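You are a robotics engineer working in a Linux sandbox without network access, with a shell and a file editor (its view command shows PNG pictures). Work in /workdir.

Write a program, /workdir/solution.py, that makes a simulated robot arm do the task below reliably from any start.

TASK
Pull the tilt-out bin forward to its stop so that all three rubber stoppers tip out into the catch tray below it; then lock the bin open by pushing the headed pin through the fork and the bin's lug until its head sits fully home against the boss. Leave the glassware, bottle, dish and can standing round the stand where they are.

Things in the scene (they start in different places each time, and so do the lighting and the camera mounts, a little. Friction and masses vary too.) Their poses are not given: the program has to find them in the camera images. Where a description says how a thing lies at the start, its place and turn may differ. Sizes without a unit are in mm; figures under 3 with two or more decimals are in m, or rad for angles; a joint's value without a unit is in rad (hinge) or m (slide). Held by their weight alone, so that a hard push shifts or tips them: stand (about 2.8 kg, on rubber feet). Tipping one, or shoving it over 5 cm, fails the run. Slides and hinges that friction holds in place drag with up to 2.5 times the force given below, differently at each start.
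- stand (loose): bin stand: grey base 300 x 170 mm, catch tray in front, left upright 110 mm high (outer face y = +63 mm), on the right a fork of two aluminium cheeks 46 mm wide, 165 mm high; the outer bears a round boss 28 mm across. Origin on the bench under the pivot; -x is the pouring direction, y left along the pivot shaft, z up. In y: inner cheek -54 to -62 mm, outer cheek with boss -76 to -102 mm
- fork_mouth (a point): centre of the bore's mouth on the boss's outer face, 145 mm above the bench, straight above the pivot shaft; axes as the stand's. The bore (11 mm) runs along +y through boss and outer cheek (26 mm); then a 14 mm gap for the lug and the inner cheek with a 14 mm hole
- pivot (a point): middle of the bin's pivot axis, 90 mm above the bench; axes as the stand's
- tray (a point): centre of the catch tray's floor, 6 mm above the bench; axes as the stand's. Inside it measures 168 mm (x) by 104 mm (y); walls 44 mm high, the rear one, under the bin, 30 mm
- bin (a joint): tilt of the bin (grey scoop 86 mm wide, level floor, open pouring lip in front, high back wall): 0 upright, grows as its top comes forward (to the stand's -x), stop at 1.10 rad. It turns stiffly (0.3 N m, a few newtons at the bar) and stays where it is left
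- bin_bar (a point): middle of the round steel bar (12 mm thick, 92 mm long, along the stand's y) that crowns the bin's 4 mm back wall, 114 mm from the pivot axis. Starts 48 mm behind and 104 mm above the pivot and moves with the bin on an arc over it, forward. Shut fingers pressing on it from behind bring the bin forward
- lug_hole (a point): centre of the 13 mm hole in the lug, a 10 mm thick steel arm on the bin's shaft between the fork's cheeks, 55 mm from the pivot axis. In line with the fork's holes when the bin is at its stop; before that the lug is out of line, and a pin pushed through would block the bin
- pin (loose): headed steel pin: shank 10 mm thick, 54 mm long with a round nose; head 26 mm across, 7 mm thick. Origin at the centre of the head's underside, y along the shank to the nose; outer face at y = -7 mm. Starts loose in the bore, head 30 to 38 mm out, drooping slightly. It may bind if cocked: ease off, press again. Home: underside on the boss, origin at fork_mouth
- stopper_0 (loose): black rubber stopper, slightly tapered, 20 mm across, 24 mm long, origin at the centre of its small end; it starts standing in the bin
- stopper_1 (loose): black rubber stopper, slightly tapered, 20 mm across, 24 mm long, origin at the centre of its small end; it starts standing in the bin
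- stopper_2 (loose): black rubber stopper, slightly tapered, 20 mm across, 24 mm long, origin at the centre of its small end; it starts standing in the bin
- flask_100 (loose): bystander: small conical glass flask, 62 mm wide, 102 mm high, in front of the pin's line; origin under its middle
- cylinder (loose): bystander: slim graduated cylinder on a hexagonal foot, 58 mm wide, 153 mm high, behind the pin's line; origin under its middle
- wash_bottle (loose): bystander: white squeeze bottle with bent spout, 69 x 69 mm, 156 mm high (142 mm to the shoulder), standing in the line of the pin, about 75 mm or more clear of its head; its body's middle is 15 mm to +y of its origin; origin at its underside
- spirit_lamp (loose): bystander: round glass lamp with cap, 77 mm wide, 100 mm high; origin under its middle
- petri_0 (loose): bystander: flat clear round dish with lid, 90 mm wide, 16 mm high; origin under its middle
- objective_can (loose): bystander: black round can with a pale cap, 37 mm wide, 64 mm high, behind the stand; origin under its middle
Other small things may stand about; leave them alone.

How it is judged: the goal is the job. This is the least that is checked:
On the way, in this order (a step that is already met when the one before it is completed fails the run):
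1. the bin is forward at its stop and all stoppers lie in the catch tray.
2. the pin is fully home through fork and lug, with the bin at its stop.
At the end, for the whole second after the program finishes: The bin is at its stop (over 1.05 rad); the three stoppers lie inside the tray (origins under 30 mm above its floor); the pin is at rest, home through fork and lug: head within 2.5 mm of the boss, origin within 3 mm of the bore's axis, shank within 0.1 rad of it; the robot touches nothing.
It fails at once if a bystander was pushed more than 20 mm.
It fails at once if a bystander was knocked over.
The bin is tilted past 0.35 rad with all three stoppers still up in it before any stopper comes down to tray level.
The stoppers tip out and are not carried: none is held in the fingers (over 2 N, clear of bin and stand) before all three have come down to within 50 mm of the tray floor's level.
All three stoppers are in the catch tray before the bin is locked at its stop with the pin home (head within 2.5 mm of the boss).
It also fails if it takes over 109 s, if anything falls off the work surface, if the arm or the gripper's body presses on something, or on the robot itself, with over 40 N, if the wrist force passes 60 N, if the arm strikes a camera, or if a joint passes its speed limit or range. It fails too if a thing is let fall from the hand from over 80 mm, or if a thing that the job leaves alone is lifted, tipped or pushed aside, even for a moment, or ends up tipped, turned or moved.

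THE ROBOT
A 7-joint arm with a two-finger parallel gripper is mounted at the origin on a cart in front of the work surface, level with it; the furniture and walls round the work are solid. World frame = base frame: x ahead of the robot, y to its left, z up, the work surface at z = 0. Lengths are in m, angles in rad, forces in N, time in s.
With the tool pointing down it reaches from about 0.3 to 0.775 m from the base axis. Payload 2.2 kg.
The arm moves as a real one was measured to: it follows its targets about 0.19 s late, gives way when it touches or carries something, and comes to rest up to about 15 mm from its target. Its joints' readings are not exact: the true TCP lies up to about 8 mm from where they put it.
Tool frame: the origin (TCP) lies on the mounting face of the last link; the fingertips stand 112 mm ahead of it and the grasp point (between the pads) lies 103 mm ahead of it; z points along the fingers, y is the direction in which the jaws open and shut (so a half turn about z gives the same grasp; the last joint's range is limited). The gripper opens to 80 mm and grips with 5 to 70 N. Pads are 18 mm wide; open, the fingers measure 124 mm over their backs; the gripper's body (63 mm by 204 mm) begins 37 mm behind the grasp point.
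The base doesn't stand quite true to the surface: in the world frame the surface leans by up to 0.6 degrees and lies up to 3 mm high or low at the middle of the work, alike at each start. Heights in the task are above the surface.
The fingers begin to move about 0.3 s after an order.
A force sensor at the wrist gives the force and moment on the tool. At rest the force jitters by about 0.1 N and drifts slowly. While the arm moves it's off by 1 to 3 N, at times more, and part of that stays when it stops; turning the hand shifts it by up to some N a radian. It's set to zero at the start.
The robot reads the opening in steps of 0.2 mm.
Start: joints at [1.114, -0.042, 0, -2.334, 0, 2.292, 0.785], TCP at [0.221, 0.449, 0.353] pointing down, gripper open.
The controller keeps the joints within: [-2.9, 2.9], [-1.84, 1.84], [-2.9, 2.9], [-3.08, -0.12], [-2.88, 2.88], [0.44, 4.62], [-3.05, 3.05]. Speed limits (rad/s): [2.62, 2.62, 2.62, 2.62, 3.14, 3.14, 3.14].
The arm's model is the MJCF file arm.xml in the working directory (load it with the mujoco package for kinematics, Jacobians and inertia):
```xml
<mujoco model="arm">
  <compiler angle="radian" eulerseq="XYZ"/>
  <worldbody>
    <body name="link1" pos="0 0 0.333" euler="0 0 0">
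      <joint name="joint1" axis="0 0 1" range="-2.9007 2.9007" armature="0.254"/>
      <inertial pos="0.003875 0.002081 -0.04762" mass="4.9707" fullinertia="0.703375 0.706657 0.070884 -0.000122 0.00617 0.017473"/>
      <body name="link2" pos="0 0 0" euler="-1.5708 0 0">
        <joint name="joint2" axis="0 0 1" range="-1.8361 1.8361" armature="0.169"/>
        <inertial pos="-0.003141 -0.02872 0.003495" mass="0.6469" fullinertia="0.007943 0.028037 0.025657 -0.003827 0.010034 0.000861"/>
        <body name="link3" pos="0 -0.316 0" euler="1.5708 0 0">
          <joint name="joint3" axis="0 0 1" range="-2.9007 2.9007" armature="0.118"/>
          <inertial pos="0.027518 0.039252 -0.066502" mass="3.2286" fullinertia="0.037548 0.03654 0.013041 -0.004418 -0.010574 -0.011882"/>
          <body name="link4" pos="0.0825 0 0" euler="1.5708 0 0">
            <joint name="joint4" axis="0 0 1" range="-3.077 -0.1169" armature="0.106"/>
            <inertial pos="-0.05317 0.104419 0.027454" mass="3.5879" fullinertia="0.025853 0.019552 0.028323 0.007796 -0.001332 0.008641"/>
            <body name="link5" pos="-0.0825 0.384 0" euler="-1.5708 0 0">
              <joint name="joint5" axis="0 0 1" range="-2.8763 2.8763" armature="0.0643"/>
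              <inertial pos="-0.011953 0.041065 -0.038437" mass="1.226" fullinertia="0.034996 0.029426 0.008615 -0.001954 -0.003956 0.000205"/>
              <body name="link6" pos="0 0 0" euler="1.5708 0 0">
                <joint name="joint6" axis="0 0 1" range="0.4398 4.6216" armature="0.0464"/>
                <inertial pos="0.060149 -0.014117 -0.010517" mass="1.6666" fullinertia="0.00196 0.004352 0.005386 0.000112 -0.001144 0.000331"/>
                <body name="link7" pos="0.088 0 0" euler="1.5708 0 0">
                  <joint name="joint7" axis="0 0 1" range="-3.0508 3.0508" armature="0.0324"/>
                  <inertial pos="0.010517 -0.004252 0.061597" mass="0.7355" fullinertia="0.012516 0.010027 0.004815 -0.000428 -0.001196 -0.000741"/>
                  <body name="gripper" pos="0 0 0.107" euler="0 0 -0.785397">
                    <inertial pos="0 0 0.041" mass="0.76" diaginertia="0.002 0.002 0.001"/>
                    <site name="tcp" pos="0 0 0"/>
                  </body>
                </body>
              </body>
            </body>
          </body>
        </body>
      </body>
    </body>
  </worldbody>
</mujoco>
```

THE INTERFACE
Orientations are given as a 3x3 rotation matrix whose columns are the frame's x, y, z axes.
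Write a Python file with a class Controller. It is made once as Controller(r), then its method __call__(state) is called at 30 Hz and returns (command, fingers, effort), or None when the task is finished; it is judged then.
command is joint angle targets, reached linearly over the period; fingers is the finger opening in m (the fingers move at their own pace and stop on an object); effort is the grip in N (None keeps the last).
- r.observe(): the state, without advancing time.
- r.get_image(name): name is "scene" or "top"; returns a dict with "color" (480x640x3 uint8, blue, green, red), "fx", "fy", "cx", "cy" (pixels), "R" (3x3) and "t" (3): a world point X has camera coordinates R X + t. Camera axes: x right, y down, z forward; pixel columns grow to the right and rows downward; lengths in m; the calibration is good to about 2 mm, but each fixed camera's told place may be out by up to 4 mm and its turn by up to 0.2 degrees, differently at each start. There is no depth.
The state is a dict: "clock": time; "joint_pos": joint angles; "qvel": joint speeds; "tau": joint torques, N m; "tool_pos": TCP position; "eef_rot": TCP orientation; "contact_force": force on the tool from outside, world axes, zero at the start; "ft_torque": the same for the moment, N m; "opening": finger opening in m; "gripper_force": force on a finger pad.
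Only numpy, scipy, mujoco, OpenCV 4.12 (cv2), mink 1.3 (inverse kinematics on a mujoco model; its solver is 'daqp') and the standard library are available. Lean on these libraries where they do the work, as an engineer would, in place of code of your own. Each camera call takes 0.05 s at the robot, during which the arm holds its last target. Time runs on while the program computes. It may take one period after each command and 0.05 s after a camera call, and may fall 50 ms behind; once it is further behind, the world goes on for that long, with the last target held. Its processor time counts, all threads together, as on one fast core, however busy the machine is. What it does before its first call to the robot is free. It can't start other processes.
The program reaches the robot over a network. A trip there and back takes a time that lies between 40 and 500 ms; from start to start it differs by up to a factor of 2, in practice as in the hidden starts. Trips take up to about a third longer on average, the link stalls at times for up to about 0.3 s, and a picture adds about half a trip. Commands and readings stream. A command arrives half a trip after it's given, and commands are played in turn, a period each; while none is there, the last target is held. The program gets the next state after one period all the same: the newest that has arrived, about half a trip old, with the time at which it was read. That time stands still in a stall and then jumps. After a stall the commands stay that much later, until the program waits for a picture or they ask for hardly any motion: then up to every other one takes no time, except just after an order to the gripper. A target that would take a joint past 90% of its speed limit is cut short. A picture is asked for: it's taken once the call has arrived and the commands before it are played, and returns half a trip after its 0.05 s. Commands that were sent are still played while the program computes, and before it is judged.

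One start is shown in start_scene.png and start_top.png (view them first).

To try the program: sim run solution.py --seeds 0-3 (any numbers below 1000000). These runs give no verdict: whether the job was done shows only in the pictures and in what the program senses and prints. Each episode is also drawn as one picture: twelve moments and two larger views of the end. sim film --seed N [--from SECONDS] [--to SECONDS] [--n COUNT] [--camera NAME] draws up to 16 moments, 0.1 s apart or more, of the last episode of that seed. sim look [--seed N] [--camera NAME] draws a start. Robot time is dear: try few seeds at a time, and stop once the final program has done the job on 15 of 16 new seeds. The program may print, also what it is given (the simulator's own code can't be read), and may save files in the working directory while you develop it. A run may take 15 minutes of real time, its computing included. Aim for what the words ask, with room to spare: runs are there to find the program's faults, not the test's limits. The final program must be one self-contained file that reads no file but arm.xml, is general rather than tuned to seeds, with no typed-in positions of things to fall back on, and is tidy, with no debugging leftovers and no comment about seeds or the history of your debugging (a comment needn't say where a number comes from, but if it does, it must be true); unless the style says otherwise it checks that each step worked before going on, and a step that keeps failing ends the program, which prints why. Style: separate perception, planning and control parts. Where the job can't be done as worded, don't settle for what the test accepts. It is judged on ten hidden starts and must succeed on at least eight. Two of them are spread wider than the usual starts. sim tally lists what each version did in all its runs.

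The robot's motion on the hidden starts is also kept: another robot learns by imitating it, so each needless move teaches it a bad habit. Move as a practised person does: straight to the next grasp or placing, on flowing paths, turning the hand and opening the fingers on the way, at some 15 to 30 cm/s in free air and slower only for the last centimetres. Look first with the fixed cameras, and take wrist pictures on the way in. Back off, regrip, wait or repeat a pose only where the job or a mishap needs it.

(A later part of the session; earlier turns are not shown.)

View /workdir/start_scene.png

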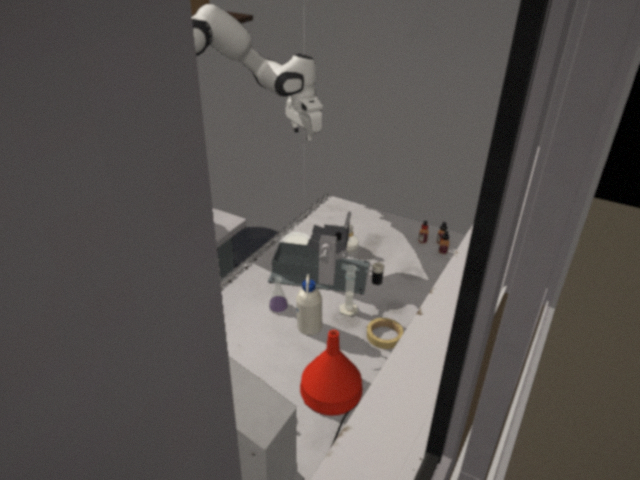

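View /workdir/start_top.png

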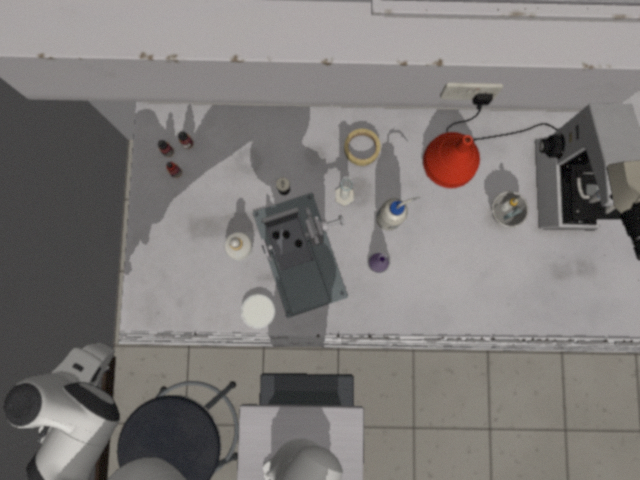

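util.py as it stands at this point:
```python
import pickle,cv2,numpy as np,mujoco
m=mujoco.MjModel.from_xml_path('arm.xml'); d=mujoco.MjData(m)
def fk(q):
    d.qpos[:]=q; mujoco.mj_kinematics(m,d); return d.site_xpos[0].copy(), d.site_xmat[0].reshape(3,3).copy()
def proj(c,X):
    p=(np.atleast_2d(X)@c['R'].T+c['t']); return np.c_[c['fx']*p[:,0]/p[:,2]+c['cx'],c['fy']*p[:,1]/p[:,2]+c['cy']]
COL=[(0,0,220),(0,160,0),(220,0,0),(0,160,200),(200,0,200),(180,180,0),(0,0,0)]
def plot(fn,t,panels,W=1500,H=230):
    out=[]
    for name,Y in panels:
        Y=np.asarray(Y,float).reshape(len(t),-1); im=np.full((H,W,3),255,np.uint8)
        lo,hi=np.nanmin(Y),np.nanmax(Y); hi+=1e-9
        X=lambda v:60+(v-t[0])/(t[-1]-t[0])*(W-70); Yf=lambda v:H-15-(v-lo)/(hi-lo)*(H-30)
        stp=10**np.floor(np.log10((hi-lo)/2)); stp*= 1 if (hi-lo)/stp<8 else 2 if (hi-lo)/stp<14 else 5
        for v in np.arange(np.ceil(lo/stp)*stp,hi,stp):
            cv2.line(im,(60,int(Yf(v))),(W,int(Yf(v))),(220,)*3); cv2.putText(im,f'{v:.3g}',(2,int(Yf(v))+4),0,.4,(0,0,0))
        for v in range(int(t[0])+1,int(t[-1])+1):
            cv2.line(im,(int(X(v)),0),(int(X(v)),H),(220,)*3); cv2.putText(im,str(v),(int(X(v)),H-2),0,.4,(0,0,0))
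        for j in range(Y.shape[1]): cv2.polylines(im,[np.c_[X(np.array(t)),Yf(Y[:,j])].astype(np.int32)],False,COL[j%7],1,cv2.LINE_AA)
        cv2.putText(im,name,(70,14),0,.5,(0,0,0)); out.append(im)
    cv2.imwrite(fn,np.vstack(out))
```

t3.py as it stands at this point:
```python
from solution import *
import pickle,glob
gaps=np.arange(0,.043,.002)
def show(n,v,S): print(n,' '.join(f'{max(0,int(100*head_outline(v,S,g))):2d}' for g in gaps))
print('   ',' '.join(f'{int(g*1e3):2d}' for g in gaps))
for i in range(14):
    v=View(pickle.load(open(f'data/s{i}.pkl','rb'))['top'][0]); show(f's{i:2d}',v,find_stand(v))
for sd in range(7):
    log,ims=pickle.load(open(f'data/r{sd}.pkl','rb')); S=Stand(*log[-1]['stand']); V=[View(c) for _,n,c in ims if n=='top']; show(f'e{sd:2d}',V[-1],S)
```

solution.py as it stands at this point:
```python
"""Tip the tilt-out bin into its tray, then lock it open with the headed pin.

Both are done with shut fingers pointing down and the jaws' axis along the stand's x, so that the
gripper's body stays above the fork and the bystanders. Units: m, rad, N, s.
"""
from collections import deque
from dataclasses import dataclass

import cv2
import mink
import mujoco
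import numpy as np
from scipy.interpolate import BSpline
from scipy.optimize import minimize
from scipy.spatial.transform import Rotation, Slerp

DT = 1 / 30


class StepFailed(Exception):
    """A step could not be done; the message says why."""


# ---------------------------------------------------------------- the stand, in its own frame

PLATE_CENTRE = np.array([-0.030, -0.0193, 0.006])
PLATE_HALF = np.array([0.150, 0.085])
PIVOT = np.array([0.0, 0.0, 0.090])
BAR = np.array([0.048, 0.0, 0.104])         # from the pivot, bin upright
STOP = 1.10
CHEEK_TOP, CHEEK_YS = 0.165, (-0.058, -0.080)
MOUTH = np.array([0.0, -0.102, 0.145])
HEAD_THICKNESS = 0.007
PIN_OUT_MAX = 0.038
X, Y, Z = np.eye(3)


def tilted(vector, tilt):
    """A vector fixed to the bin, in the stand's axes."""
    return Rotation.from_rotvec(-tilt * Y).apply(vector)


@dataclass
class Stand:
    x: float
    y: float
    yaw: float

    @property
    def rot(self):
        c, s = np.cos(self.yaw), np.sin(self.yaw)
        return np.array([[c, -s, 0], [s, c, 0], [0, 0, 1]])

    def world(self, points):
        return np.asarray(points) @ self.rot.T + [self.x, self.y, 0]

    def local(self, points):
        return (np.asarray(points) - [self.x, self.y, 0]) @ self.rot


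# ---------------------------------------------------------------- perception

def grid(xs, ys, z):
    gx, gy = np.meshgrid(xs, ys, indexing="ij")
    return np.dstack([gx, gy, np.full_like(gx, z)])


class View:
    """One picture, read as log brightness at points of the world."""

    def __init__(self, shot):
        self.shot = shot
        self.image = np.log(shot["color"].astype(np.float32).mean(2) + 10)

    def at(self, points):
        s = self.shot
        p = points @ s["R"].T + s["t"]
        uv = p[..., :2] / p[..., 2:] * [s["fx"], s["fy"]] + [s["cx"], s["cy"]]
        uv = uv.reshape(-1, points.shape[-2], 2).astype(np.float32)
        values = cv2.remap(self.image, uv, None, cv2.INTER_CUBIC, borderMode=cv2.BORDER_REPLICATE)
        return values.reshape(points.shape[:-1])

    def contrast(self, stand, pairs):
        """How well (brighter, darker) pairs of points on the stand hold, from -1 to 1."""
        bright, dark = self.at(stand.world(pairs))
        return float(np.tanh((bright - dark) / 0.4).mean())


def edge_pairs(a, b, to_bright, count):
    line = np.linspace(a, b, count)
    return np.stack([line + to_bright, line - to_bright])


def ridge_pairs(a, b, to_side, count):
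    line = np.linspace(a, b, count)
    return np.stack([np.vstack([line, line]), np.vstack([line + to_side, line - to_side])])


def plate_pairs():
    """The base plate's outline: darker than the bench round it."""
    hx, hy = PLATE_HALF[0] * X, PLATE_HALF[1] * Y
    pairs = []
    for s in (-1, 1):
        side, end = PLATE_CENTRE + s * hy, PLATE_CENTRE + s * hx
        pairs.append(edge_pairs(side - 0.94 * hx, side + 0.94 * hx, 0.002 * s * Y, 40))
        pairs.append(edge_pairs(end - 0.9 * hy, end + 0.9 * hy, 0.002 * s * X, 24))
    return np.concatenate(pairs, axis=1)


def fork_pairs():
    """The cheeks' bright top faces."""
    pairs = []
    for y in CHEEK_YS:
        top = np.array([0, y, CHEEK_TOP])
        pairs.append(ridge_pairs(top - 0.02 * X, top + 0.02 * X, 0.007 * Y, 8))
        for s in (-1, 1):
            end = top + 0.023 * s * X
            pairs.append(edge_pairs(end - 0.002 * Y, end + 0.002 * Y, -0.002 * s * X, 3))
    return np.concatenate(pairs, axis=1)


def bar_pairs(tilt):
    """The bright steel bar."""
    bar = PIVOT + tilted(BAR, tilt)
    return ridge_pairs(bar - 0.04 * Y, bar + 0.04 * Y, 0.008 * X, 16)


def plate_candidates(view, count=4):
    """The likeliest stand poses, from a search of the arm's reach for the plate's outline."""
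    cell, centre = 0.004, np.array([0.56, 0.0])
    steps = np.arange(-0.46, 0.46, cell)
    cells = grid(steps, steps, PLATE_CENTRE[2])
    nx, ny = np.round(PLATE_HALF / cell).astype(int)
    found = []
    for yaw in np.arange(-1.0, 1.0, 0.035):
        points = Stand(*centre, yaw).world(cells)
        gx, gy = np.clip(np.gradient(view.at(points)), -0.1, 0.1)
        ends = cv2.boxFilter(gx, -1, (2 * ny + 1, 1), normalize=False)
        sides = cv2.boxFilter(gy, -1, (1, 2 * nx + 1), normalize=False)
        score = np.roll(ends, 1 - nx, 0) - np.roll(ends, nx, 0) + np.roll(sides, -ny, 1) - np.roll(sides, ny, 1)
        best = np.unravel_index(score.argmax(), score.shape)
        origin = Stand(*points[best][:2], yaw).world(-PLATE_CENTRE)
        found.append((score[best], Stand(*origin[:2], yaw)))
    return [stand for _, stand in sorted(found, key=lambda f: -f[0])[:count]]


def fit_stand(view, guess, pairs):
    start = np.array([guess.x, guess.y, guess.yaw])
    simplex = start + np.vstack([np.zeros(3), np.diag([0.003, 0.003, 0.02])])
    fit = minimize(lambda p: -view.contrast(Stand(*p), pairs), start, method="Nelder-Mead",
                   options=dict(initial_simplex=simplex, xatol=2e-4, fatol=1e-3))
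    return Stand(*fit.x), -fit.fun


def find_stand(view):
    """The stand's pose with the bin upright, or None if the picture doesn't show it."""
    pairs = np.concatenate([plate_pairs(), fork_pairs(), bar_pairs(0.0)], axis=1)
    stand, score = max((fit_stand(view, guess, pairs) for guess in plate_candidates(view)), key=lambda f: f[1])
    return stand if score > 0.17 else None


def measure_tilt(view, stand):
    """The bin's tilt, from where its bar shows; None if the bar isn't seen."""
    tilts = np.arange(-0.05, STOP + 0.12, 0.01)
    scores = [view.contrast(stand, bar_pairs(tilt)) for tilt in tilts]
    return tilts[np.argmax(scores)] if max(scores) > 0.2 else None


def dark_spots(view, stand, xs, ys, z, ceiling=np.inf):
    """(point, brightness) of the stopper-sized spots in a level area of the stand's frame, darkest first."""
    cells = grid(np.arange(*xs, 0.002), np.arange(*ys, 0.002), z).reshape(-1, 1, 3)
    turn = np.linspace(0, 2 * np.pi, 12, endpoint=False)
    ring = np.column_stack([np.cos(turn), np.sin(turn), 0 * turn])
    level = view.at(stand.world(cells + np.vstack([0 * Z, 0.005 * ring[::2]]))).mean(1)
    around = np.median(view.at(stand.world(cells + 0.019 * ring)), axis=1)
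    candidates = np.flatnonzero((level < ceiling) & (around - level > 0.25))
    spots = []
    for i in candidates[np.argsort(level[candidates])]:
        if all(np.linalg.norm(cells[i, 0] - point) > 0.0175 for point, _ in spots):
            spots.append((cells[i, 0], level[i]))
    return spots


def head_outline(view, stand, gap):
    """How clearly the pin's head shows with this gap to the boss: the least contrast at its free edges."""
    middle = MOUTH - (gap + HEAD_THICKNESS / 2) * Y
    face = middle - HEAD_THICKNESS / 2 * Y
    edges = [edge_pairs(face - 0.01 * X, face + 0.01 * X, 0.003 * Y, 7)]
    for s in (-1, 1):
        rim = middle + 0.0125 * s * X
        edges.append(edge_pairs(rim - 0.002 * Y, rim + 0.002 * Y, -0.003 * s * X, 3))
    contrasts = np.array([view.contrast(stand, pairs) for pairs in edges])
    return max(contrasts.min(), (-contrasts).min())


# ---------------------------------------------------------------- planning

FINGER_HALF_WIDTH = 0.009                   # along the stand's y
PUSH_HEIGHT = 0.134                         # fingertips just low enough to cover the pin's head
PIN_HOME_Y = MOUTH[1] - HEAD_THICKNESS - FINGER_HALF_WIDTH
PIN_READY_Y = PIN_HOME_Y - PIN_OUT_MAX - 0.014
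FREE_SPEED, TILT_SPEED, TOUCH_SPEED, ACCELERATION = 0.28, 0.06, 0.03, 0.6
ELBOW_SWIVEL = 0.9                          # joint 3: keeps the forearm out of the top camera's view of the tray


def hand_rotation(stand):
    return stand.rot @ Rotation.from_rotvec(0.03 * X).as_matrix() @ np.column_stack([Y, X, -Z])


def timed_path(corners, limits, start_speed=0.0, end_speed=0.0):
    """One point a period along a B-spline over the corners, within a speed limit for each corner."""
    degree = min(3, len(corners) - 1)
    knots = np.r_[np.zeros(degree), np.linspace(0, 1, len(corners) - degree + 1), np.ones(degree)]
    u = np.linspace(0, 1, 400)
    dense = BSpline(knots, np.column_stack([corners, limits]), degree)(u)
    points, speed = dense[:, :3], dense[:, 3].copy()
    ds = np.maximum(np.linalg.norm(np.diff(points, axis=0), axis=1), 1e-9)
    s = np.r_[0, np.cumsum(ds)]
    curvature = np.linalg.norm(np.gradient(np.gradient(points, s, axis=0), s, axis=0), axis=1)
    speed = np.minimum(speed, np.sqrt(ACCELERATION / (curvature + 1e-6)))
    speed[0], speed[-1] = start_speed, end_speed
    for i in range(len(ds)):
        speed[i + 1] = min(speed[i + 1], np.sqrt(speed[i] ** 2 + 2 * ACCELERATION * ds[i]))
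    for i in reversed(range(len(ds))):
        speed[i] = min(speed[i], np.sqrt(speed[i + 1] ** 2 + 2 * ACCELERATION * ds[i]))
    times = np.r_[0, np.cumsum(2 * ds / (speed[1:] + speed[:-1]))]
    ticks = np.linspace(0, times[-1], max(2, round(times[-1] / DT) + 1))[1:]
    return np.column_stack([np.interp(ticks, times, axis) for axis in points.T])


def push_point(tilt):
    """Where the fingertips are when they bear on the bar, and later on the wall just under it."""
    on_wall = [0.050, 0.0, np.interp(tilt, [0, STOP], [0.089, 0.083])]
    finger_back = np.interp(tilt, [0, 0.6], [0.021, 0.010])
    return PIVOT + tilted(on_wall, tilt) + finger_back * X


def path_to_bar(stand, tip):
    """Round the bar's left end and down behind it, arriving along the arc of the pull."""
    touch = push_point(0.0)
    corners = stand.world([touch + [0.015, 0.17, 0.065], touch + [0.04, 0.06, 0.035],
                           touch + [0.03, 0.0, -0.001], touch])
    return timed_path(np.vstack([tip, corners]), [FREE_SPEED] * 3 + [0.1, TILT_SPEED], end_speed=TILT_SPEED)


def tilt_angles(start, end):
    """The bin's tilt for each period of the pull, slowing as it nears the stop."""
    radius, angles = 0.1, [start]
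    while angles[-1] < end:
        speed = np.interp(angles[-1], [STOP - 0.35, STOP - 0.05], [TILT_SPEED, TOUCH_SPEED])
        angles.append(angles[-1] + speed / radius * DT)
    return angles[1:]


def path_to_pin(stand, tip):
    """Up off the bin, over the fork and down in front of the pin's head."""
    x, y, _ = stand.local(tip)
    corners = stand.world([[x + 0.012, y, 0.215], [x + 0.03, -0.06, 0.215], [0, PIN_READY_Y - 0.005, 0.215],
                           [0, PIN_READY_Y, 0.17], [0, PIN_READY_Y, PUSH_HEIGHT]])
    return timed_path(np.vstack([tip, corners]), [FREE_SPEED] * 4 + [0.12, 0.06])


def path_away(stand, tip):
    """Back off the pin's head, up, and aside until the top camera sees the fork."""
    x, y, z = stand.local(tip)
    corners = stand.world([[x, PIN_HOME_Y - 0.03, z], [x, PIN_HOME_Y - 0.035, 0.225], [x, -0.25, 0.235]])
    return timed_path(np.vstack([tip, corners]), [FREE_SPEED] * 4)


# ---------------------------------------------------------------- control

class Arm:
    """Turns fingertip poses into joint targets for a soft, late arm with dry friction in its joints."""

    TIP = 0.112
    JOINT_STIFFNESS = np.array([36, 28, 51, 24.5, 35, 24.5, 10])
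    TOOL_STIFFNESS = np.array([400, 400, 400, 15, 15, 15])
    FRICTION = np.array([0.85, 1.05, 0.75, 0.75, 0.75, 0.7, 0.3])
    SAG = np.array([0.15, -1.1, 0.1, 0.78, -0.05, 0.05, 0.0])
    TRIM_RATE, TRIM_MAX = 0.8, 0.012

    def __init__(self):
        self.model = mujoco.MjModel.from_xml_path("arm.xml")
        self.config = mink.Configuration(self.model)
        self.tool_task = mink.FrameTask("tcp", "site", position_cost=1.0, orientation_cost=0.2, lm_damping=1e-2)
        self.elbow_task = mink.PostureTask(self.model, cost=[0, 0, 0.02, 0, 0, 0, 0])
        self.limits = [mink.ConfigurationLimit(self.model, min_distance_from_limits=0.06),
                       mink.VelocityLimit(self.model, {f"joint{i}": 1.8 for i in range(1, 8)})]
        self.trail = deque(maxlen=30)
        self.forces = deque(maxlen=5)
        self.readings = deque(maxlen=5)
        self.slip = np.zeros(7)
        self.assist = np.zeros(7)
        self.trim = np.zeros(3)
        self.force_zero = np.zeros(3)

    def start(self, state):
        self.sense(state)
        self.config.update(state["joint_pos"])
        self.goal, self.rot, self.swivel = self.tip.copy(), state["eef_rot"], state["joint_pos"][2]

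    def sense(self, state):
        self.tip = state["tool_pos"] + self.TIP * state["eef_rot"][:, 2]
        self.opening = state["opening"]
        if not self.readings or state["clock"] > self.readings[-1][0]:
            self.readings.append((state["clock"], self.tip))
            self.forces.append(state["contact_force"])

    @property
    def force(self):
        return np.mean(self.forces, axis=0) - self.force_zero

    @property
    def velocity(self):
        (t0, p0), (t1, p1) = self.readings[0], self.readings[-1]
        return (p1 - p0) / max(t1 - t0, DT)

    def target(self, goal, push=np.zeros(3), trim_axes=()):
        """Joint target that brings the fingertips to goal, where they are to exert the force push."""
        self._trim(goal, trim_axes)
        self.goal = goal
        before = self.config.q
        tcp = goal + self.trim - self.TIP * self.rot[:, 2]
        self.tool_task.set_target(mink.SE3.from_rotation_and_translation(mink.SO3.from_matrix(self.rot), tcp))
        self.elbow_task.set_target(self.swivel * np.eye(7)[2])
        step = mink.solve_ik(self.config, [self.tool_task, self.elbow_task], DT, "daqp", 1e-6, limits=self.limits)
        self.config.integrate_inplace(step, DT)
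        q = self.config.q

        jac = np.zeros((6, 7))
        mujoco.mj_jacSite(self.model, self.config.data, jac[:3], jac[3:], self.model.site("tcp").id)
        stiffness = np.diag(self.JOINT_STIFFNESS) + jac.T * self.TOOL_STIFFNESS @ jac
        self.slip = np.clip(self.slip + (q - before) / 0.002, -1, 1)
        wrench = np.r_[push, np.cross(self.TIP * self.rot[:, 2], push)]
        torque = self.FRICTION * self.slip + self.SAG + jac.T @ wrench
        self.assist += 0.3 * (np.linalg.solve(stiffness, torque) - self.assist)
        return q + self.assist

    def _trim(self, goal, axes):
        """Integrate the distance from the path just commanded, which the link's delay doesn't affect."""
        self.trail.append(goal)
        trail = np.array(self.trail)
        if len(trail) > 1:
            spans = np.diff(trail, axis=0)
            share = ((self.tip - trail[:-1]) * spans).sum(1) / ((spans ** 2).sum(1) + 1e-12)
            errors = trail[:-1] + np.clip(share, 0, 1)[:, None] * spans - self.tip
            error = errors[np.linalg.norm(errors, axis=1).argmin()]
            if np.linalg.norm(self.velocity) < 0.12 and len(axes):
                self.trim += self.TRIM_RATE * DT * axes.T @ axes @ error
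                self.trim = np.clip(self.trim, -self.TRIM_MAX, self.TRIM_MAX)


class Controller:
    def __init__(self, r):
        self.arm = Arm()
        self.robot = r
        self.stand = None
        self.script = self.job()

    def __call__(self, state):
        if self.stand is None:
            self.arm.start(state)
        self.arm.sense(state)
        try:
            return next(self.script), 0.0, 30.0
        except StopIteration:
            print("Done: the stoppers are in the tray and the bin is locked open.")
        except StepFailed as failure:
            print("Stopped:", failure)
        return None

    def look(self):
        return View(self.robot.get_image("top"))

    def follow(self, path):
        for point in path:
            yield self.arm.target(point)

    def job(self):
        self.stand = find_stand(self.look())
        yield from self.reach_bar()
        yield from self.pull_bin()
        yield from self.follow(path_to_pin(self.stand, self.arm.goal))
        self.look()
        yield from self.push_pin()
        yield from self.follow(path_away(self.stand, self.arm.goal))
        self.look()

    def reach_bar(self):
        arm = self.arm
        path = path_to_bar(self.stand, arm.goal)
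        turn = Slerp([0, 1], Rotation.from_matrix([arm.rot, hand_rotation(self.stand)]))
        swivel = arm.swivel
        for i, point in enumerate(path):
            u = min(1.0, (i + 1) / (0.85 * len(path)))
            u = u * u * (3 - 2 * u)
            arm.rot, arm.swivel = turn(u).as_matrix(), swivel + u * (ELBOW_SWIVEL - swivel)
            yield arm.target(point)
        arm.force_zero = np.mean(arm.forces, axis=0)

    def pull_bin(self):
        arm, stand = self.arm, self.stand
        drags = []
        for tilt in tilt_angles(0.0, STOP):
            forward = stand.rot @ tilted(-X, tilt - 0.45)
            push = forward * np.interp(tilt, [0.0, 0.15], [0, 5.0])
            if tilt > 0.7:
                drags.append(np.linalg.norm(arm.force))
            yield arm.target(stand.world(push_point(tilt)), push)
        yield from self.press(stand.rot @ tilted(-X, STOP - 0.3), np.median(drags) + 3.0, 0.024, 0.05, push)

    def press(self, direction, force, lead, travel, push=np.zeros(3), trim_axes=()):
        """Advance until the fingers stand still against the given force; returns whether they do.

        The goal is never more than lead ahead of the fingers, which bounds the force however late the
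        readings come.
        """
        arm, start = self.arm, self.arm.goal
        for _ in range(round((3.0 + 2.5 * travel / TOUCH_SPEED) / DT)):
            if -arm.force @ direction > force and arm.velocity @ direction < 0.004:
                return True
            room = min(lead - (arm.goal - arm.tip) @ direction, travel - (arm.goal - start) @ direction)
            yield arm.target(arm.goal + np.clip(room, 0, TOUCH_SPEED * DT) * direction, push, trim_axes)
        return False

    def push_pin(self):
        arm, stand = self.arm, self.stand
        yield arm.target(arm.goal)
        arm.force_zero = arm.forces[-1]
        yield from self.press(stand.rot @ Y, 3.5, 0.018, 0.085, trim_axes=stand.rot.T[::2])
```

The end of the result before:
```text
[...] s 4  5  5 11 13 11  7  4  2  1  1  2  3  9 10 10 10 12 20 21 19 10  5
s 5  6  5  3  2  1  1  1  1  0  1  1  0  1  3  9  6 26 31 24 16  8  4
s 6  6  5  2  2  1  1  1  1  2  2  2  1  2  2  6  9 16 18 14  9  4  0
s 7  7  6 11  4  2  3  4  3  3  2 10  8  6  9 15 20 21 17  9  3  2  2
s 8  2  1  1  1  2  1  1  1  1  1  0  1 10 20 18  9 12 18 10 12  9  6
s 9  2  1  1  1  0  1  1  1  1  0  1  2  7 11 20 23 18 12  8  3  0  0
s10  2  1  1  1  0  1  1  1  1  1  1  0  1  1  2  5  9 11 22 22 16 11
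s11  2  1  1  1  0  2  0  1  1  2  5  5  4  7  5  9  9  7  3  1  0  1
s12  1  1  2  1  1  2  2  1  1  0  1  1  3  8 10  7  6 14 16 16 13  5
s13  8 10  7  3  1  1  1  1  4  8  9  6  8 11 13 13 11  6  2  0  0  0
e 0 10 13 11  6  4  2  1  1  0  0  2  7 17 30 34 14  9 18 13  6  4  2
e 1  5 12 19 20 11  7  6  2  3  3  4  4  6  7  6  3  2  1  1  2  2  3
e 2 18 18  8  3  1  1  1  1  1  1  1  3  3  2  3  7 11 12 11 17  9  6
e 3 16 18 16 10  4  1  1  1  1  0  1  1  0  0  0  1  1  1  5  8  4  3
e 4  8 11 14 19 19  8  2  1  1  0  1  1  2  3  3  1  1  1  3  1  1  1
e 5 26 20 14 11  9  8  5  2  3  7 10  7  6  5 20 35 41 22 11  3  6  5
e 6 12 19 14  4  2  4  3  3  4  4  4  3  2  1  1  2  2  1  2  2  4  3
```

```bash
cd /workdir; cat > solution.py <<'E'
"""Tip the tilt-out bin into its tray, then lock it open with the headed pin.

Both are done with shut fingers pointing down and the jaws' axis along the stand's x, so that the
gripper's body stays above the fork and the bystanders. Units: m, rad, N, s.
"""
from collections import deque
from dataclasses import dataclass

import cv2
import mink
import mujoco
import numpy as np
from scipy.interpolate import BSpline
from scipy.optimize import minimize
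from scipy.spatial.transform import Rotation, Slerp

DT = 1 / 30
X, Y, Z = np.eye(3)
NO_FORCE = np.zeros(3)


class StepFailed(Exception):
    """A step could not be done; the message says why."""


# ---------------------------------------------------------------- the stand, in its own frame

PLATE_CENTRE = np.array([-0.030, -0.0193, 0.006])
PLATE_HALF = np.array([0.150, 0.085])
PIVOT = np.array([0.0, 0.0, 0.090])
BAR = np.array([0.048, 0.0, 0.104])         # from the pivot, bin upright
STOP = 1.10
CHEEK_TOP, CHEEK_YS = 0.165, (-0.058, -0.080)
MOUTH = np.array([0.0, -0.102, 0.145])
HEAD_THICKNESS = 0.007
PIN_OUT_MAX = 0.038
STOPPERS = 3


def tilted(vector, tilt):
    """A vector fixed to the bin, in the stand's axes."""
    return Rotation.from_rotvec(-tilt * Y).apply(vector)


@dataclass
class Stand:
    x: float
    y: float
    yaw: float

    @property
    def rot(self):
        c, s = np.cos(self.yaw), np.sin(self.yaw)
        return np.array([[c, -s, 0], [s, c, 0], [0, 0, 1]])

    def world(self, points):
        return np.asarray(points) @ self.rot.T + [self.x, self.y, 0]

    def local(self, points):
        return (np.asarray(points) - [self.x, self.y, 0]) @ self.rot


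# ---------------------------------------------------------------- perception

def grid(xs, ys, z):
    gx, gy = np.meshgrid(xs, ys, indexing="ij")
    return np.dstack([gx, gy, np.full_like(gx, z)])


class View:
    """One picture, read as log brightness at points of the world."""

    def __init__(self, shot):
        self.shot = shot
        self.eye = -shot["R"].T @ shot["t"]
        self.image = np.log(shot["color"].astype(np.float32).mean(2) + 10)

    def at(self, points):
        """Brightness at a (rows, columns, 3) array of points."""
        s = self.shot
        p = points @ s["R"].T + s["t"]
        uv = (p[..., :2] / p[..., 2:] * [s["fx"], s["fy"]] + [s["cx"], s["cy"]]).astype(np.float32)
        return cv2.remap(self.image, uv, None, cv2.INTER_CUBIC, borderMode=cv2.BORDER_REPLICATE)

    def contrast(self, stand, pairs):
        """How well (brighter, darker) pairs of points on the stand hold, from -1 to 1."""
        bright, dark = self.at(stand.world(pairs))
        return float(np.tanh((bright - dark) / 0.4).mean())


def edge_pairs(a, b, to_bright, count):
    line = np.linspace(a, b, count)
    return np.stack([line + to_bright, line - to_bright])


def ridge_pairs(a, b, to_side, count):
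    line = np.linspace(a, b, count)
    return np.stack([np.vstack([line, line]), np.vstack([line + to_side, line - to_side])])


def plate_pairs():
    """The base plate's outline: darker than the bench round it."""
    hx, hy = PLATE_HALF[0] * X, PLATE_HALF[1] * Y
    pairs = []
    for s in (-1, 1):
        side, end = PLATE_CENTRE + s * hy, PLATE_CENTRE + s * hx
        pairs.append(edge_pairs(side - 0.94 * hx, side + 0.94 * hx, 0.002 * s * Y, 40))
        pairs.append(edge_pairs(end - 0.9 * hy, end + 0.9 * hy, 0.002 * s * X, 24))
    return np.concatenate(pairs, axis=1)


def fork_pairs():
    """The cheeks' bright top faces."""
    pairs = []
    for y in CHEEK_YS:
        top = np.array([0, y, CHEEK_TOP])
        pairs.append(ridge_pairs(top - 0.02 * X, top + 0.02 * X, 0.007 * Y, 8))
        for s in (-1, 1):
            end = top + 0.023 * s * X
            pairs.append(edge_pairs(end - 0.002 * Y, end + 0.002 * Y, -0.002 * s * X, 3))
    return np.concatenate(pairs, axis=1)


def bar_pairs(tilt):
    """The bright steel bar."""
    bar = PIVOT + tilted(BAR, tilt)
    return ridge_pairs(bar - 0.04 * Y, bar + 0.04 * Y, 0.008 * X, 16)


def plate_candidates(view, count=8):
    """The likeliest stand poses, from a search of the arm's reach for the plate's outline."""
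    cell, middle_of_reach = 0.004, (0.56, 0.0)
    steps = np.arange(-0.46, 0.46, cell)
    cells = grid(steps, steps, PLATE_CENTRE[2])
    nx, ny = np.round(PLATE_HALF / cell).astype(int)
    found = []
    for yaw in np.arange(-1.0, 1.0, 0.035):
        points = Stand(*middle_of_reach, yaw).world(cells)
        gx, gy = np.clip(np.gradient(view.at(points)), -0.1, 0.1)
        ends = cv2.boxFilter(gx, -1, (2 * ny + 1, 1), normalize=False)
        sides = cv2.boxFilter(gy, -1, (1, 2 * nx + 1), normalize=False)
        score = np.roll(ends, 1 - nx, 0) - np.roll(ends, nx, 0) + np.roll(sides, -ny, 1) - np.roll(sides, ny, 1)
        best = np.unravel_index(score.argmax(), score.shape)
        origin = Stand(*points[best][:2], yaw).world(-PLATE_CENTRE)
        found.append((score[best], Stand(*origin[:2], yaw)))
    return [stand for _, stand in sorted(found, key=lambda f: -f[0])[:count]]


def fit_stand(view, guess, pairs):
    start = np.array([guess.x, guess.y, guess.yaw])
    simplex = start + np.vstack([np.zeros(3), np.diag([0.003, 0.003, 0.02])])
    fit = minimize(lambda p: -view.contrast(Stand(*p), pairs), start, method="Nelder-Mead",
                   options=dict(initial_simplex=simplex, xatol=2e-4, fatol=1e-3))
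    return Stand(*fit.x), -fit.fun


def find_stand(view):
    """The stand's pose with the bin upright, or None if the picture doesn't show it."""
    pairs = np.concatenate([plate_pairs(), fork_pairs(), bar_pairs(0.0)], axis=1)
    stand, score = max((fit_stand(view, guess, pairs) for guess in plate_candidates(view)), key=lambda f: f[1])
    return stand if score > 0.2 else None


def measure_tilt(view, stand):
    """The bin's tilt, from where its bar shows; None if the bar isn't seen."""
    tilts = np.arange(-0.05, STOP + 0.12, 0.01)
    scores = [view.contrast(stand, bar_pairs(tilt)) for tilt in tilts]
    return tilts[np.argmax(scores)] if max(scores) > 0.2 else None


def dark_spots(view, stand, xs, ys, z, ceiling=np.inf):
    """(point, brightness) of the stopper-sized spots in a level area of the stand's frame, darkest first."""
    cells = grid(np.arange(*xs, 0.002), np.arange(*ys, 0.002), z).reshape(-1, 1, 3)
    turn = np.linspace(0, 2 * np.pi, 12, endpoint=False)
    ring = np.column_stack([np.cos(turn), np.sin(turn), 0 * turn])
    level = view.at(stand.world(cells + np.vstack([0 * Z, 0.005 * ring[::2]]))).mean(1)
    around = np.median(view.at(stand.world(cells + 0.019 * ring)), axis=1)
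    candidates = np.flatnonzero((level < ceiling) & (around - level > 0.25))
    spots = []
    for i in candidates[np.argsort(level[candidates])]:
        if all(np.linalg.norm(cells[i, 0] - point) > 0.0175 for point, _ in spots):
            spots.append((cells[i, 0], level[i]))
    return spots


def stopper_ceiling(view, stand):
    """The brightest a stopper can look in this light, from those in the upright bin; None if none shows."""
    spots = dark_spots(view, stand, (-0.03, 0.035), (-0.033, 0.034), 0.12)[:STOPPERS]
    return np.median([level for _, level in spots]) + 0.3 if spots else None


def count_stoppers(view, stand, ceiling):
    """How many stoppers show in the part of the tray that the tipped bin doesn't hide."""
    z = 0.018
    eye, brink = stand.local(view.eye), PIVOT + tilted(BAR, STOP) - 0.006 * X
    hidden_from = brink[0] + (brink[0] - eye[0]) * (brink[2] - z) / (eye[2] - brink[2])
    return min(STOPPERS, len(dark_spots(view, stand, (-0.168, hidden_from), (-0.044, 0.045), z, ceiling)))


def head_outline(view, stand, gap):
    """How clearly the pin's head shows with this gap to the boss: the least contrast at its free edges."""
    middle = MOUTH - (gap + HEAD_THICKNESS / 2) * Y
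    face = middle - HEAD_THICKNESS / 2 * Y
    edges = [edge_pairs(face - 0.01 * X, face + 0.01 * X, 0.003 * Y, 7)]
    for s in (-1, 1):
        rim = middle + 0.0125 * s * X
        edges.append(edge_pairs(rim - 0.002 * Y, rim + 0.002 * Y, -0.003 * s * X, 3))
    contrasts = np.array([view.contrast(stand, pairs) for pairs in edges])
    return max(contrasts.min(), (-contrasts).min())


def pin_stands_out(view, stand):
    """Whether the head is seen clear of the boss. Against a shadow it may go unseen."""
    gaps = np.arange(0.0, PIN_OUT_MAX + 0.004, 0.002)
    outlines = [head_outline(view, stand, gap) for gap in gaps]
    return max(outlines) > 0.22 and gaps[np.argmax(outlines)] > 0.005


# ---------------------------------------------------------------- planning

FINGER_HALF_WIDTH = 0.009                   # along the stand's y
PUSH_HEIGHT = 0.134                         # fingertips just low enough to cover the pin's head
CLEAR_HEIGHT = 0.210                        # fingertips above the fork, the tipped bin and the bystanders
PIN_HOME_Y = MOUTH[1] - HEAD_THICKNESS - FINGER_HALF_WIDTH
PIN_READY_Y = PIN_HOME_Y - PIN_OUT_MAX - 0.017
FREE_SPEED, TILT_SPEED, TOUCH_SPEED, ACCELERATION = 0.28, 0.06, 0.03, 0.6
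ELBOW_SWIVEL = 0.9                          # joint 3: keeps the forearm out of the top camera's view of the tray


def hand_rotation(stand):
    """Fingers down, leaning just enough for their tapered sides to meet the pin's head squarely."""
    return stand.rot @ Rotation.from_rotvec(0.03 * X).as_matrix() @ np.column_stack([Y, X, -Z])


def timed_path(start, corners, limits, end_speed=0.0):
    """One point a period along a B-spline from start over the corners, each with its speed limit."""
    controls = np.column_stack([np.vstack([start, corners]), np.r_[limits[0], limits]])
    degree = min(3, len(controls) - 1)
    knots = np.r_[np.zeros(degree), np.linspace(0, 1, len(controls) - degree + 1), np.ones(degree)]
    dense = BSpline(knots, controls, degree)(np.linspace(0, 1, 400))
    points = dense[:, :3]
    ds = np.maximum(np.linalg.norm(np.diff(points, axis=0), axis=1), 1e-9)
    s = np.r_[0, np.cumsum(ds)]
    curvature = np.linalg.norm(np.gradient(np.gradient(points, s, axis=0), s, axis=0), axis=1)
    speed = np.minimum(dense[:, 3], np.sqrt(ACCELERATION / (curvature + 1e-6)))
    speed[0], speed[-1] = 0.0, end_speed
    for i in range(len(ds)):
        speed[i + 1] = min(speed[i + 1], np.sqrt(speed[i] ** 2 + 2 * ACCELERATION * ds[i]))
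    for i in reversed(range(len(ds))):
        speed[i] = min(speed[i], np.sqrt(speed[i + 1] ** 2 + 2 * ACCELERATION * ds[i]))
    times = np.r_[0, np.cumsum(2 * ds / (speed[1:] + speed[:-1]))]
    ticks = np.linspace(0, times[-1], max(2, round(times[-1] / DT) + 1))[1:]
    return np.column_stack([np.interp(ticks, times, axis) for axis in points.T])


def push_point(tilt):
    """Where the fingertips are when they bear on the bar, and later on the wall just under it."""
    on_wall = [0.050, 0.0, np.interp(tilt, [0, STOP], [0.089, 0.083])]
    finger_back = np.interp(tilt, [0, 0.6], [0.021, 0.010])
    return PIVOT + tilted(on_wall, tilt) + finger_back * X


def tilt_angles(start):
    """The bin's tilt for each period of the pull, slowing as it nears the stop."""
    tilt = start
    while tilt < STOP:
        speed = np.interp(tilt, [STOP - 0.35, STOP - 0.05], [TILT_SPEED, TOUCH_SPEED])
        tilt += speed / np.linalg.norm(push_point(tilt) - PIVOT) * DT
        yield tilt


def path_to_bar(stand, start):
    """Over the upright bin's end and down behind its bar, arriving along the arc of the pull."""
    touch, side = push_point(0.0), stand.local(start)[1]
    corners = [touch + [0.015, 0.4 * side, 0.07], touch + [0.04, 0.14 * side, 0.04], touch + 0.03 * X, touch]
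    return timed_path(start, stand.world(corners), [FREE_SPEED, FREE_SPEED, 0.1, TILT_SPEED], TILT_SPEED)


def path_back_to_bar(stand, start, tilt):
    """From the pin's side, over the fork and down behind the bar of a bin tipped part of the way."""
    x, y, z = stand.local(start)
    touch = push_point(tilt)
    behind, y = touch + 0.03 * tilted(X, tilt), min(y, PIN_READY_Y)
    corners = [[x, y, z + 0.01], [x, y, 0.235], [behind[0] + 0.02, -0.09, 0.235], [behind[0] + 0.01, 0, 0.23],
               behind, touch]
    return timed_path(start, stand.world(corners), [FREE_SPEED] * 4 + [0.1, TILT_SPEED], TOUCH_SPEED)


def path_to_pin(stand, start, contact):
    """Straight off the bin's wall from the point of contact, over the fork and down before the pin's head."""
    lifted = stand.local(contact) + 0.022 * tilted(X, STOP)
    corners = [lifted, [lifted[0] + 0.01, -0.06, CLEAR_HEIGHT], [0, PIN_READY_Y - 0.003, CLEAR_HEIGHT],
               [0, PIN_READY_Y, 0.17], [0, PIN_READY_Y, PUSH_HEIGHT]]
    return timed_path(start, stand.world(corners), [FREE_SPEED] * 3 + [0.12, 0.06])


def path_easing_off(stand, start, contact, shift):
    """Just off the head of a bound pin, to meet it again at a slightly shifted spot."""
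    y = stand.local(contact)[1] - 0.008
    corners = [[0, y, PUSH_HEIGHT], np.array([0, y, PUSH_HEIGHT]) + shift]
    return timed_path(start, stand.world(corners), [TILT_SPEED] * 2)


def path_away(stand, start):
    """Back off the pin's head, up, and to the right until the forearm no longer hides the fork."""
    x, _, z = stand.local(start)
    off, above = stand.world([[x, PIN_HOME_Y - 0.035, z], [x, PIN_HOME_Y - 0.035, CLEAR_HEIGHT + 0.02]])
    return timed_path(start, [off, above, above + [-0.05, -0.125, 0]], [FREE_SPEED] * 3)


def path_back_to_pin(stand, start):
    corners = [[0, PIN_READY_Y, CLEAR_HEIGHT + 0.03], [0, PIN_READY_Y, 0.19], [0, PIN_READY_Y, PUSH_HEIGHT]]
    return timed_path(start, stand.world(corners), [FREE_SPEED, 0.12, 0.06])


# ---------------------------------------------------------------- control

class Arm:
    """Turns fingertip poses into joint targets for a soft, late arm with dry friction in its joints.

    The motions are generators that yield one joint target a period.
    """

    TIP = 0.112
    JOINT_STIFFNESS = np.array([36, 28, 51, 24.5, 35, 24.5, 10])
    TOOL_STIFFNESS = np.array([400, 400, 400, 15, 15, 15])
    FRICTION = np.array([0.85, 1.05, 0.75, 0.75, 0.75, 0.7, 0.3])
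    SAG = np.array([0.15, -1.1, 0.1, 0.78, -0.05, 0.05, 0.0])
    TRIM_RATE, TRIM_MAX = 0.8, 0.010

    def __init__(self):
        self.model = mujoco.MjModel.from_xml_path("arm.xml")
        self.config = mink.Configuration(self.model)
        self.tool_task = mink.FrameTask("tcp", "site", position_cost=1.0, orientation_cost=0.2, lm_damping=1e-2)
        self.elbow_task = mink.PostureTask(self.model, cost=[0, 0, 0.02, 0, 0, 0, 0])
        self.limits = [mink.ConfigurationLimit(self.model, min_distance_from_limits=0.06),
                       mink.VelocityLimit(self.model, {f"joint{i}": 1.8 for i in range(1, 8)})]
        self.tip = self.goal = self.rot = self.swivel = None
        self.readings = deque(maxlen=5)     # (clock, fingertips, force)
        self.slip = np.zeros(7)             # the way each joint last moved, from -1 to 1
        self.assist = np.zeros(7)           # target offset that overcomes friction, sag and load
        self.trim = np.zeros(3)
        self.force_zero = np.zeros(3)

    def sense(self, state):
        self.tip = state["tool_pos"] + self.TIP * state["eef_rot"][:, 2]
        if not self.readings:
            self.config.update(state["joint_pos"])
            self.goal, self.rot, self.swivel = self.tip, state["eef_rot"], state["joint_pos"][2]
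        if not self.readings or state["clock"] > self.readings[-1][0]:
            self.readings.append((state["clock"], self.tip, state["contact_force"]))

    @property
    def force(self):
        return np.mean([force for _, _, force in self.readings], axis=0) - self.force_zero

    @property
    def velocity(self):
        (t0, p0, _), (t1, p1, _) = self.readings[0], self.readings[-1]
        return (p1 - p0) / max(t1 - t0, DT)

    def tare(self):
        self.force_zero = self.force_zero + self.force

    def target(self, goal, push=NO_FORCE):
        """Joint target that brings the fingertips to goal, where they are to exert the force push."""
        self.goal = goal
        before = self.config.q
        tcp = goal + self.trim - self.TIP * self.rot[:, 2]
        self.tool_task.set_target(mink.SE3.from_rotation_and_translation(mink.SO3.from_matrix(self.rot), tcp))
        self.elbow_task.set_target(self.swivel * np.eye(7)[2])
        step = mink.solve_ik(self.config, [self.tool_task, self.elbow_task], DT, "daqp", 1e-6, limits=self.limits)
        self.config.integrate_inplace(step, DT)
        q = self.config.q

        jac = np.zeros((6, 7))
        mujoco.mj_jacSite(self.model, self.config.data, jac[:3], jac[3:], self.model.site("tcp").id)
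        stiffness = np.diag(self.JOINT_STIFFNESS) + jac.T * self.TOOL_STIFFNESS @ jac
        self.slip = np.clip(self.slip + (q - before) / 0.002, -1, 1)
        wrench = np.r_[push, np.cross(self.TIP * self.rot[:, 2], push)]
        torque = self.FRICTION * self.slip + self.SAG + jac.T @ wrench
        self.assist += 0.3 * (np.linalg.solve(stiffness, torque) - self.assist)
        return q + self.assist

    def follow(self, path):
        for point in path:
            yield self.target(point)

    def follow_turning(self, path, rot, swivel):
        """Follow the path, bringing the hand and the elbow round before its end."""
        turn, first_swivel = Slerp([0, 1], Rotation.from_matrix([self.rot, rot])), self.swivel
        for i, point in enumerate(path):
            u = min(1.0, (i + 1) / (0.85 * len(path)))
            u = u * u * (3 - 2 * u)
            self.rot, self.swivel = turn(u).as_matrix(), first_swivel + u * (swivel - first_swivel)
            yield self.target(point)

    def press(self, direction, force, lead, travel, push=NO_FORCE):
        """Advance along a line until the fingers stand still against the force; returns whether they do.

        The goal is never more than lead ahead of the fingers, which bounds the force however late the
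        readings come. While the fingers meet no resistance they are steered onto the line.
        """
        start = self.goal
        for _ in range(round((2.0 + 2.5 * travel / TOUCH_SPEED) / DT)):
            resistance = -self.force @ direction
            if resistance > force and self.velocity @ direction < 0.004:
                return True
            error = self.goal - self.tip
            ahead = error @ direction
            if np.linalg.norm(self.force) < 2.0 and not push.any():
                self.trim += self.TRIM_RATE * DT * (error - ahead * direction)
                self.trim = np.clip(self.trim, -self.TRIM_MAX, self.TRIM_MAX)
            room = min(lead - ahead, travel - (self.goal - start) @ direction)
            yield self.target(self.goal + np.clip(room, 0, TOUCH_SPEED * DT) * direction, push)
        return False


# ---------------------------------------------------------------- the job

ATTEMPTS = 3
GRIP = 30.0
SEEN_AT_STOP = STOP - 0.045
HOME_TOLERANCE = 0.013                      # covers camera and arm errors; the lug stops the pin 26 mm short
REPRESS_SHIFTS = ([0.003, 0, 0.002], [-0.003, 0, -0.002])


class Controller:
    def __init__(self, r):
        self.arm = Arm()
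        self.robot = r
        self.stand = self.stopper_ceiling = None
        self.script = self.job()

    def __call__(self, state):
        self.arm.sense(state)
        try:
            return next(self.script), 0.0, GRIP
        except StopIteration:
            print("Done: the bin is tipped and the pin is home.")
        except StepFailed as failure:
            print("Stopped:", failure)
        return None

    def look(self):
        return View(self.robot.get_image("top"))

    def job(self):
        self.locate()
        arm, stand = self.arm, self.stand
        yield from arm.follow_turning(path_to_bar(stand, arm.goal), hand_rotation(stand), ELBOW_SWIVEL)
        tilt = 0.0
        for attempt in range(ATTEMPTS):
            if attempt:
                tilt = max(0.0, min(tilt, STOP) - 0.1)
                yield from arm.follow(path_back_to_bar(stand, arm.goal, tilt))
            felt_stop = yield from self.pull_bin(tilt)
            yield from arm.follow(path_to_pin(stand, arm.goal, arm.tip))
            tilt, fault = self.check_pour(felt_stop)
            if not fault:
                fault = yield from self.lock_bin()
            if not fault:
                return
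            print(f"Attempt {attempt + 1}: {fault}.")
        yield from arm.follow(path_away(stand, arm.goal))
        raise StepFailed(f"after {ATTEMPTS} attempts, {fault}.")

    def locate(self):
        for _ in range(ATTEMPTS):
            view = self.look()
            self.stand = find_stand(view)
            self.stopper_ceiling = stopper_ceiling(view, self.stand) if self.stand else None
            if self.stopper_ceiling is not None:
                return
        raise StepFailed("the top camera doesn't show the stand with stoppers in its upright bin.")

    def pull_bin(self, start):
        """Sweep the bin forward and lean on it; returns whether the stop was felt."""
        arm, stand = self.arm, self.stand
        arm.tare()
        drags = []
        for tilt in tilt_angles(start):
            along_arc = stand.rot @ tilted(-X, tilt - 0.45)
            push = along_arc * np.interp(tilt - start, [0.0, 0.15], [0.0, 5.0])
            if tilt > 0.7:
                drags.append(np.linalg.norm(arm.force))
            yield arm.target(stand.world(push_point(tilt)), push)
        firm = np.clip(np.median(drags) + 3.0, 7.0, 11.0) if start == 0 else 11.0
        return (yield from arm.press(stand.rot @ tilted(-X, STOP - 0.3), firm, lead=0.024, travel=0.04, push=push))

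    def check_pour(self, felt_stop):
        """The bin's tilt, and what is wrong with the pour, if anything."""
        view = self.look()
        tilt = measure_tilt(view, self.stand)
        if tilt is None and not felt_stop:
            return 0.0, "the bin's stop was neither felt nor seen"
        if tilt is not None and tilt < SEEN_AT_STOP:
            return tilt, f"the bin is short of its stop, at {tilt:.2f} rad"
        seen = count_stoppers(view, self.stand, self.stopper_ceiling)
        if seen == 0:
            return STOP, "no stopper shows in the tray"
        unseen = "; the rest are taken to lie under the tipped bin, out of sight" if seen < STOPPERS else ""
        print(f"The bin is at its stop and {seen} of {STOPPERS} stoppers show in the tray{unseen}.")
        return STOP, None

    def lock_bin(self):
        """Push the pin home, withdraw and look at it; returns what is wrong, if anything."""
        arm, stand = self.arm, self.stand
        for attempt in range(2):
            if attempt:
                yield from arm.follow(path_back_to_pin(stand, arm.goal))
            fault = yield from self.push_pin()
            if fault:
                return fault
            yield from arm.follow(path_away(stand, arm.goal))
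            if not pin_stands_out(self.look(), stand):
                return None
        raise StepFailed("the pin feels home, but its head is still seen clear of the boss.")

    def push_pin(self):
        """Press on the pin's head, easing off where it binds; returns what is wrong, if anything."""
        arm, stand = self.arm, self.stand
        inward = stand.rot @ Y
        yield from arm.follow(arm.goal + np.arange(1, 8)[:, None] * TOUCH_SPEED * DT * inward)
        arm.tare()
        for shift in (None, *REPRESS_SHIFTS):
            if shift:
                yield from arm.follow(path_easing_off(stand, arm.goal, arm.tip, shift))
            travel = PIN_HOME_Y + 0.032 - stand.local(arm.goal)[1]
            stopped = yield from arm.press(inward, 3.5, lead=0.018, travel=travel)
            short = PIN_HOME_Y - stand.local(arm.tip)[1]
            if stopped and short < HOME_TOLERANCE:
                return None
        return f"the pin stops {short * 1000:.0f} mm short" if stopped else "the pin was not felt to come home"
E
cat > t5.py <<'E'
from solution import *
import pickle
from util import fk
for sd in range(7):
    log,ims=pickle.load(open(f'data/r{sd}.pkl','rb')); V=[View(c) for _,n,c in ims if n=='top']; S=find_stand(V[0]); c=stopper_ceiling(V[0],S)
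    S2,_=fit_stand(V[2],S,np.concatenate([plate_pairs(),fork_pairs()],1))
    print(sd,count_stoppers(V[1],S,c),pin_stands_out(V[0],S),pin_stands_out(V[2],S),'shift',(S.local([S2.x,S2.y,0])*1e3).round(1),round(S2.yaw-S.yaw,3))
q0=np.array([1.114,-.042,0,-2.334,0,2.292,.785])
worst=[]
for x in (.46,.58,.69):
 for y in (-.2,0,.27):
  for yaw in (-.6,0,.6):
    S=Stand(x,y,yaw); a=Arm(); p,R=fk(q0); a.sense(dict(joint_pos=q0,tool_pos=p,eef_rot=R,clock=0,contact_force=np.zeros(3)))
    P=path_to_bar(S,a.goal); L=S.local(P); far=np.linalg.norm(L-L[-1],axis=1)>.025
    cl=np.sqrt(np.maximum(np.abs(L[:,0]-.048)-.012,0)**2+np.maximum(np.abs(L[:,1])-.055,0)**2+np.maximum(L[:,2]-.194,0)**2)[far].min()-.006
    def gen():
        yield from a.follow_turning(P,hand_rotation(S),ELBOW_SWIVEL)
        yield from a.follow([S.world(push_point(t)) for t in tilt_angles(0)])
        yield from a.follow(path_to_pin(S,a.goal,a.goal))
        yield from a.follow(np.linspace(a.goal,S.world([0,-.1,.134]),60))
        yield from a.follow(path_away(S,a.goal))
    Q=[];E=[];A=[]
    for q in gen():
        p,R=fk(a.config.q); Q.append(q); E.append(np.linalg.norm(p+.112*R[:,2]-a.goal)); A.append(Rotation.from_matrix(R@a.rot.T).magnitude())
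    Q=np.array(Q); print((x,y,yaw),'clear',round(cl*1e3),'T',round(len(P)/30,1),'vmax',np.abs(np.diff(Q,axis=0)).max().round(3)*30//.01/100,'err',round(max(E)*1e3,1),round(max(A),3),'lim',np.minimum(Q-a.model.jnt_range[:,0],a.model.jnt_range[:,1]-Q).min().round(2),'q2max',Q[:,1].max().round(2))
E
python t5.py
```

```text
0 3 False False shift [0. 0. 0.] 0.0
1 3 True False shift [-0.7  0.4  0. ] 0.008
2 3 False False shift [-0.3  0.   0. ] 0.001
3 3 True False shift [-0.3  0.   0. ] 0.004
4 3 True False shift [0.2 0.4 0. ] 0.001
5 3 True False shift [-0.   0.1  0. ] -0.0
6 3 True False shift [-0.2  1.4  0. ] -0.017
(0.46, -0.2, -0.6) clear 28 T 3.8 vmax 1.05 err 0.2 0.0 lim 0.52 q2max 0.49
(0.46, -0.2, 0) clear 26 T 3.5 vmax 1.05 err 0.2 0.0 lim 0.56 q2max 0.62
(0.46, -0.2, 0.6) clear 26 T 3.2 vmax 1.55 err 0.3 0.001 lim 0.38 q2max 0.82
(0.46, 0, -0.6) clear 30 T 3.1 vmax 1.1 err 0.3 0.001 lim 0.32 q2max 0.28
(0.46, 0, 0) clear 28 T 2.9 vmax 1.1 err 0.2 0.001 lim 0.41 q2max 0.32
(0.46, 0, 0.6) clear 27 T 2.6 vmax 1.43 err 0.3 0.001 lim 0.45 q2max 0.57
(0.46, 0.27, -0.6) clear 31 T 2.4 vmax 1.58 err 0.4 0.002 lim 0.23 q2max 0.4
(0.46, 0.27, 0) clear 30 T 2.3 vmax 1.46 err 0.3 0.001 lim 0.46 q2max 0.56
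(0.46, 0.27, 0.6) clear 29 T 2.0 vmax 1.16 err 0.3 0.001 lim 0.64 q2max 0.59
(0.58, -0.2, -0.6) clear 29 T 4.0 vmax 0.95 err 0.3 0.0 lim 0.58 q2max 0.88
(0.58, -0.2, 0) clear 26 T 3.8 vmax 0.92 err 0.2 0.0 lim 0.66 q2max 0.91
(0.58, -0.2, 0.6) clear 26 T 3.5 vmax 1.49 err 0.4 0.001 lim 0.54 q2max 1.13
(0.58, 0, -0.6) clear 30 T 3.4 vmax 1.22 err 0.2 0.001 lim 0.64 q2max 0.72
(0.58, 0, 0) clear 28 T 3.2 vmax 0.95 err 0.2 0.0 lim 0.71 q2max 0.76
(0.58, 0, 0.6) clear 27 T 2.9 vmax 1.13 err 0.3 0.001 lim 0.7 q2max 0.92
(0.58, 0.27, -0.6) clear 31 T 2.8 vmax 1.64 err 0.2 0.001 lim 0.54 q2max 0.8
(0.58, 0.27, 0) clear 30 T 2.7 vmax 1.05 err 0.4 0.001 lim 0.75 q2max 0.94
(0.58, 0.27, 0.6) clear 29 T 2.5 vmax 0.95 err 0.4 0.001 lim 0.75 q2max 0.95
(0.69, -0.2, -0.6) clear 30 T 4.2 vmax 2.6 err 55.7 0.282 lim 0.01 q2max 1.47
(0.69, -0.2, 0) clear 27 T 4.1 vmax 2.6 err 3.5 0.013 lim 0.22 q2max 1.34
(0.69, -0.2, 0.6) clear 26 T 3.8 vmax 2.6 err 33.5 0.133 lim 0.12 q2max 1.46
(0.69, 0, -0.6) clear 30 T 3.7 vmax 1.46 err 0.5 0.001 lim 0.67 q2max 1.12
(0.69, 0, 0) clear 28 T 3.5 vmax 1.67 err 0.6 0.001 lim 0.48 q2max 1.21
(0.69, 0, 0.6) clear 27 T 3.3 vmax 2.6 err 0.5 0.001 lim 0.24 q2max 1.37
(0.69, 0.27, -0.6) clear 31 T 3.1 vmax 1.49 err 0.5 0.001 lim 0.62 q2max 1.2
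(0.69, 0.27, 0) clear 30 T 3.1 vmax 2.6 err 24.3 0.097 lim 0.25 q2max 1.34
(0.69, 0.27, 0.6) clear 28 T 2.9 vmax 2.57 err 18.1 0.073 lim 0.24 q2max 1.34
```

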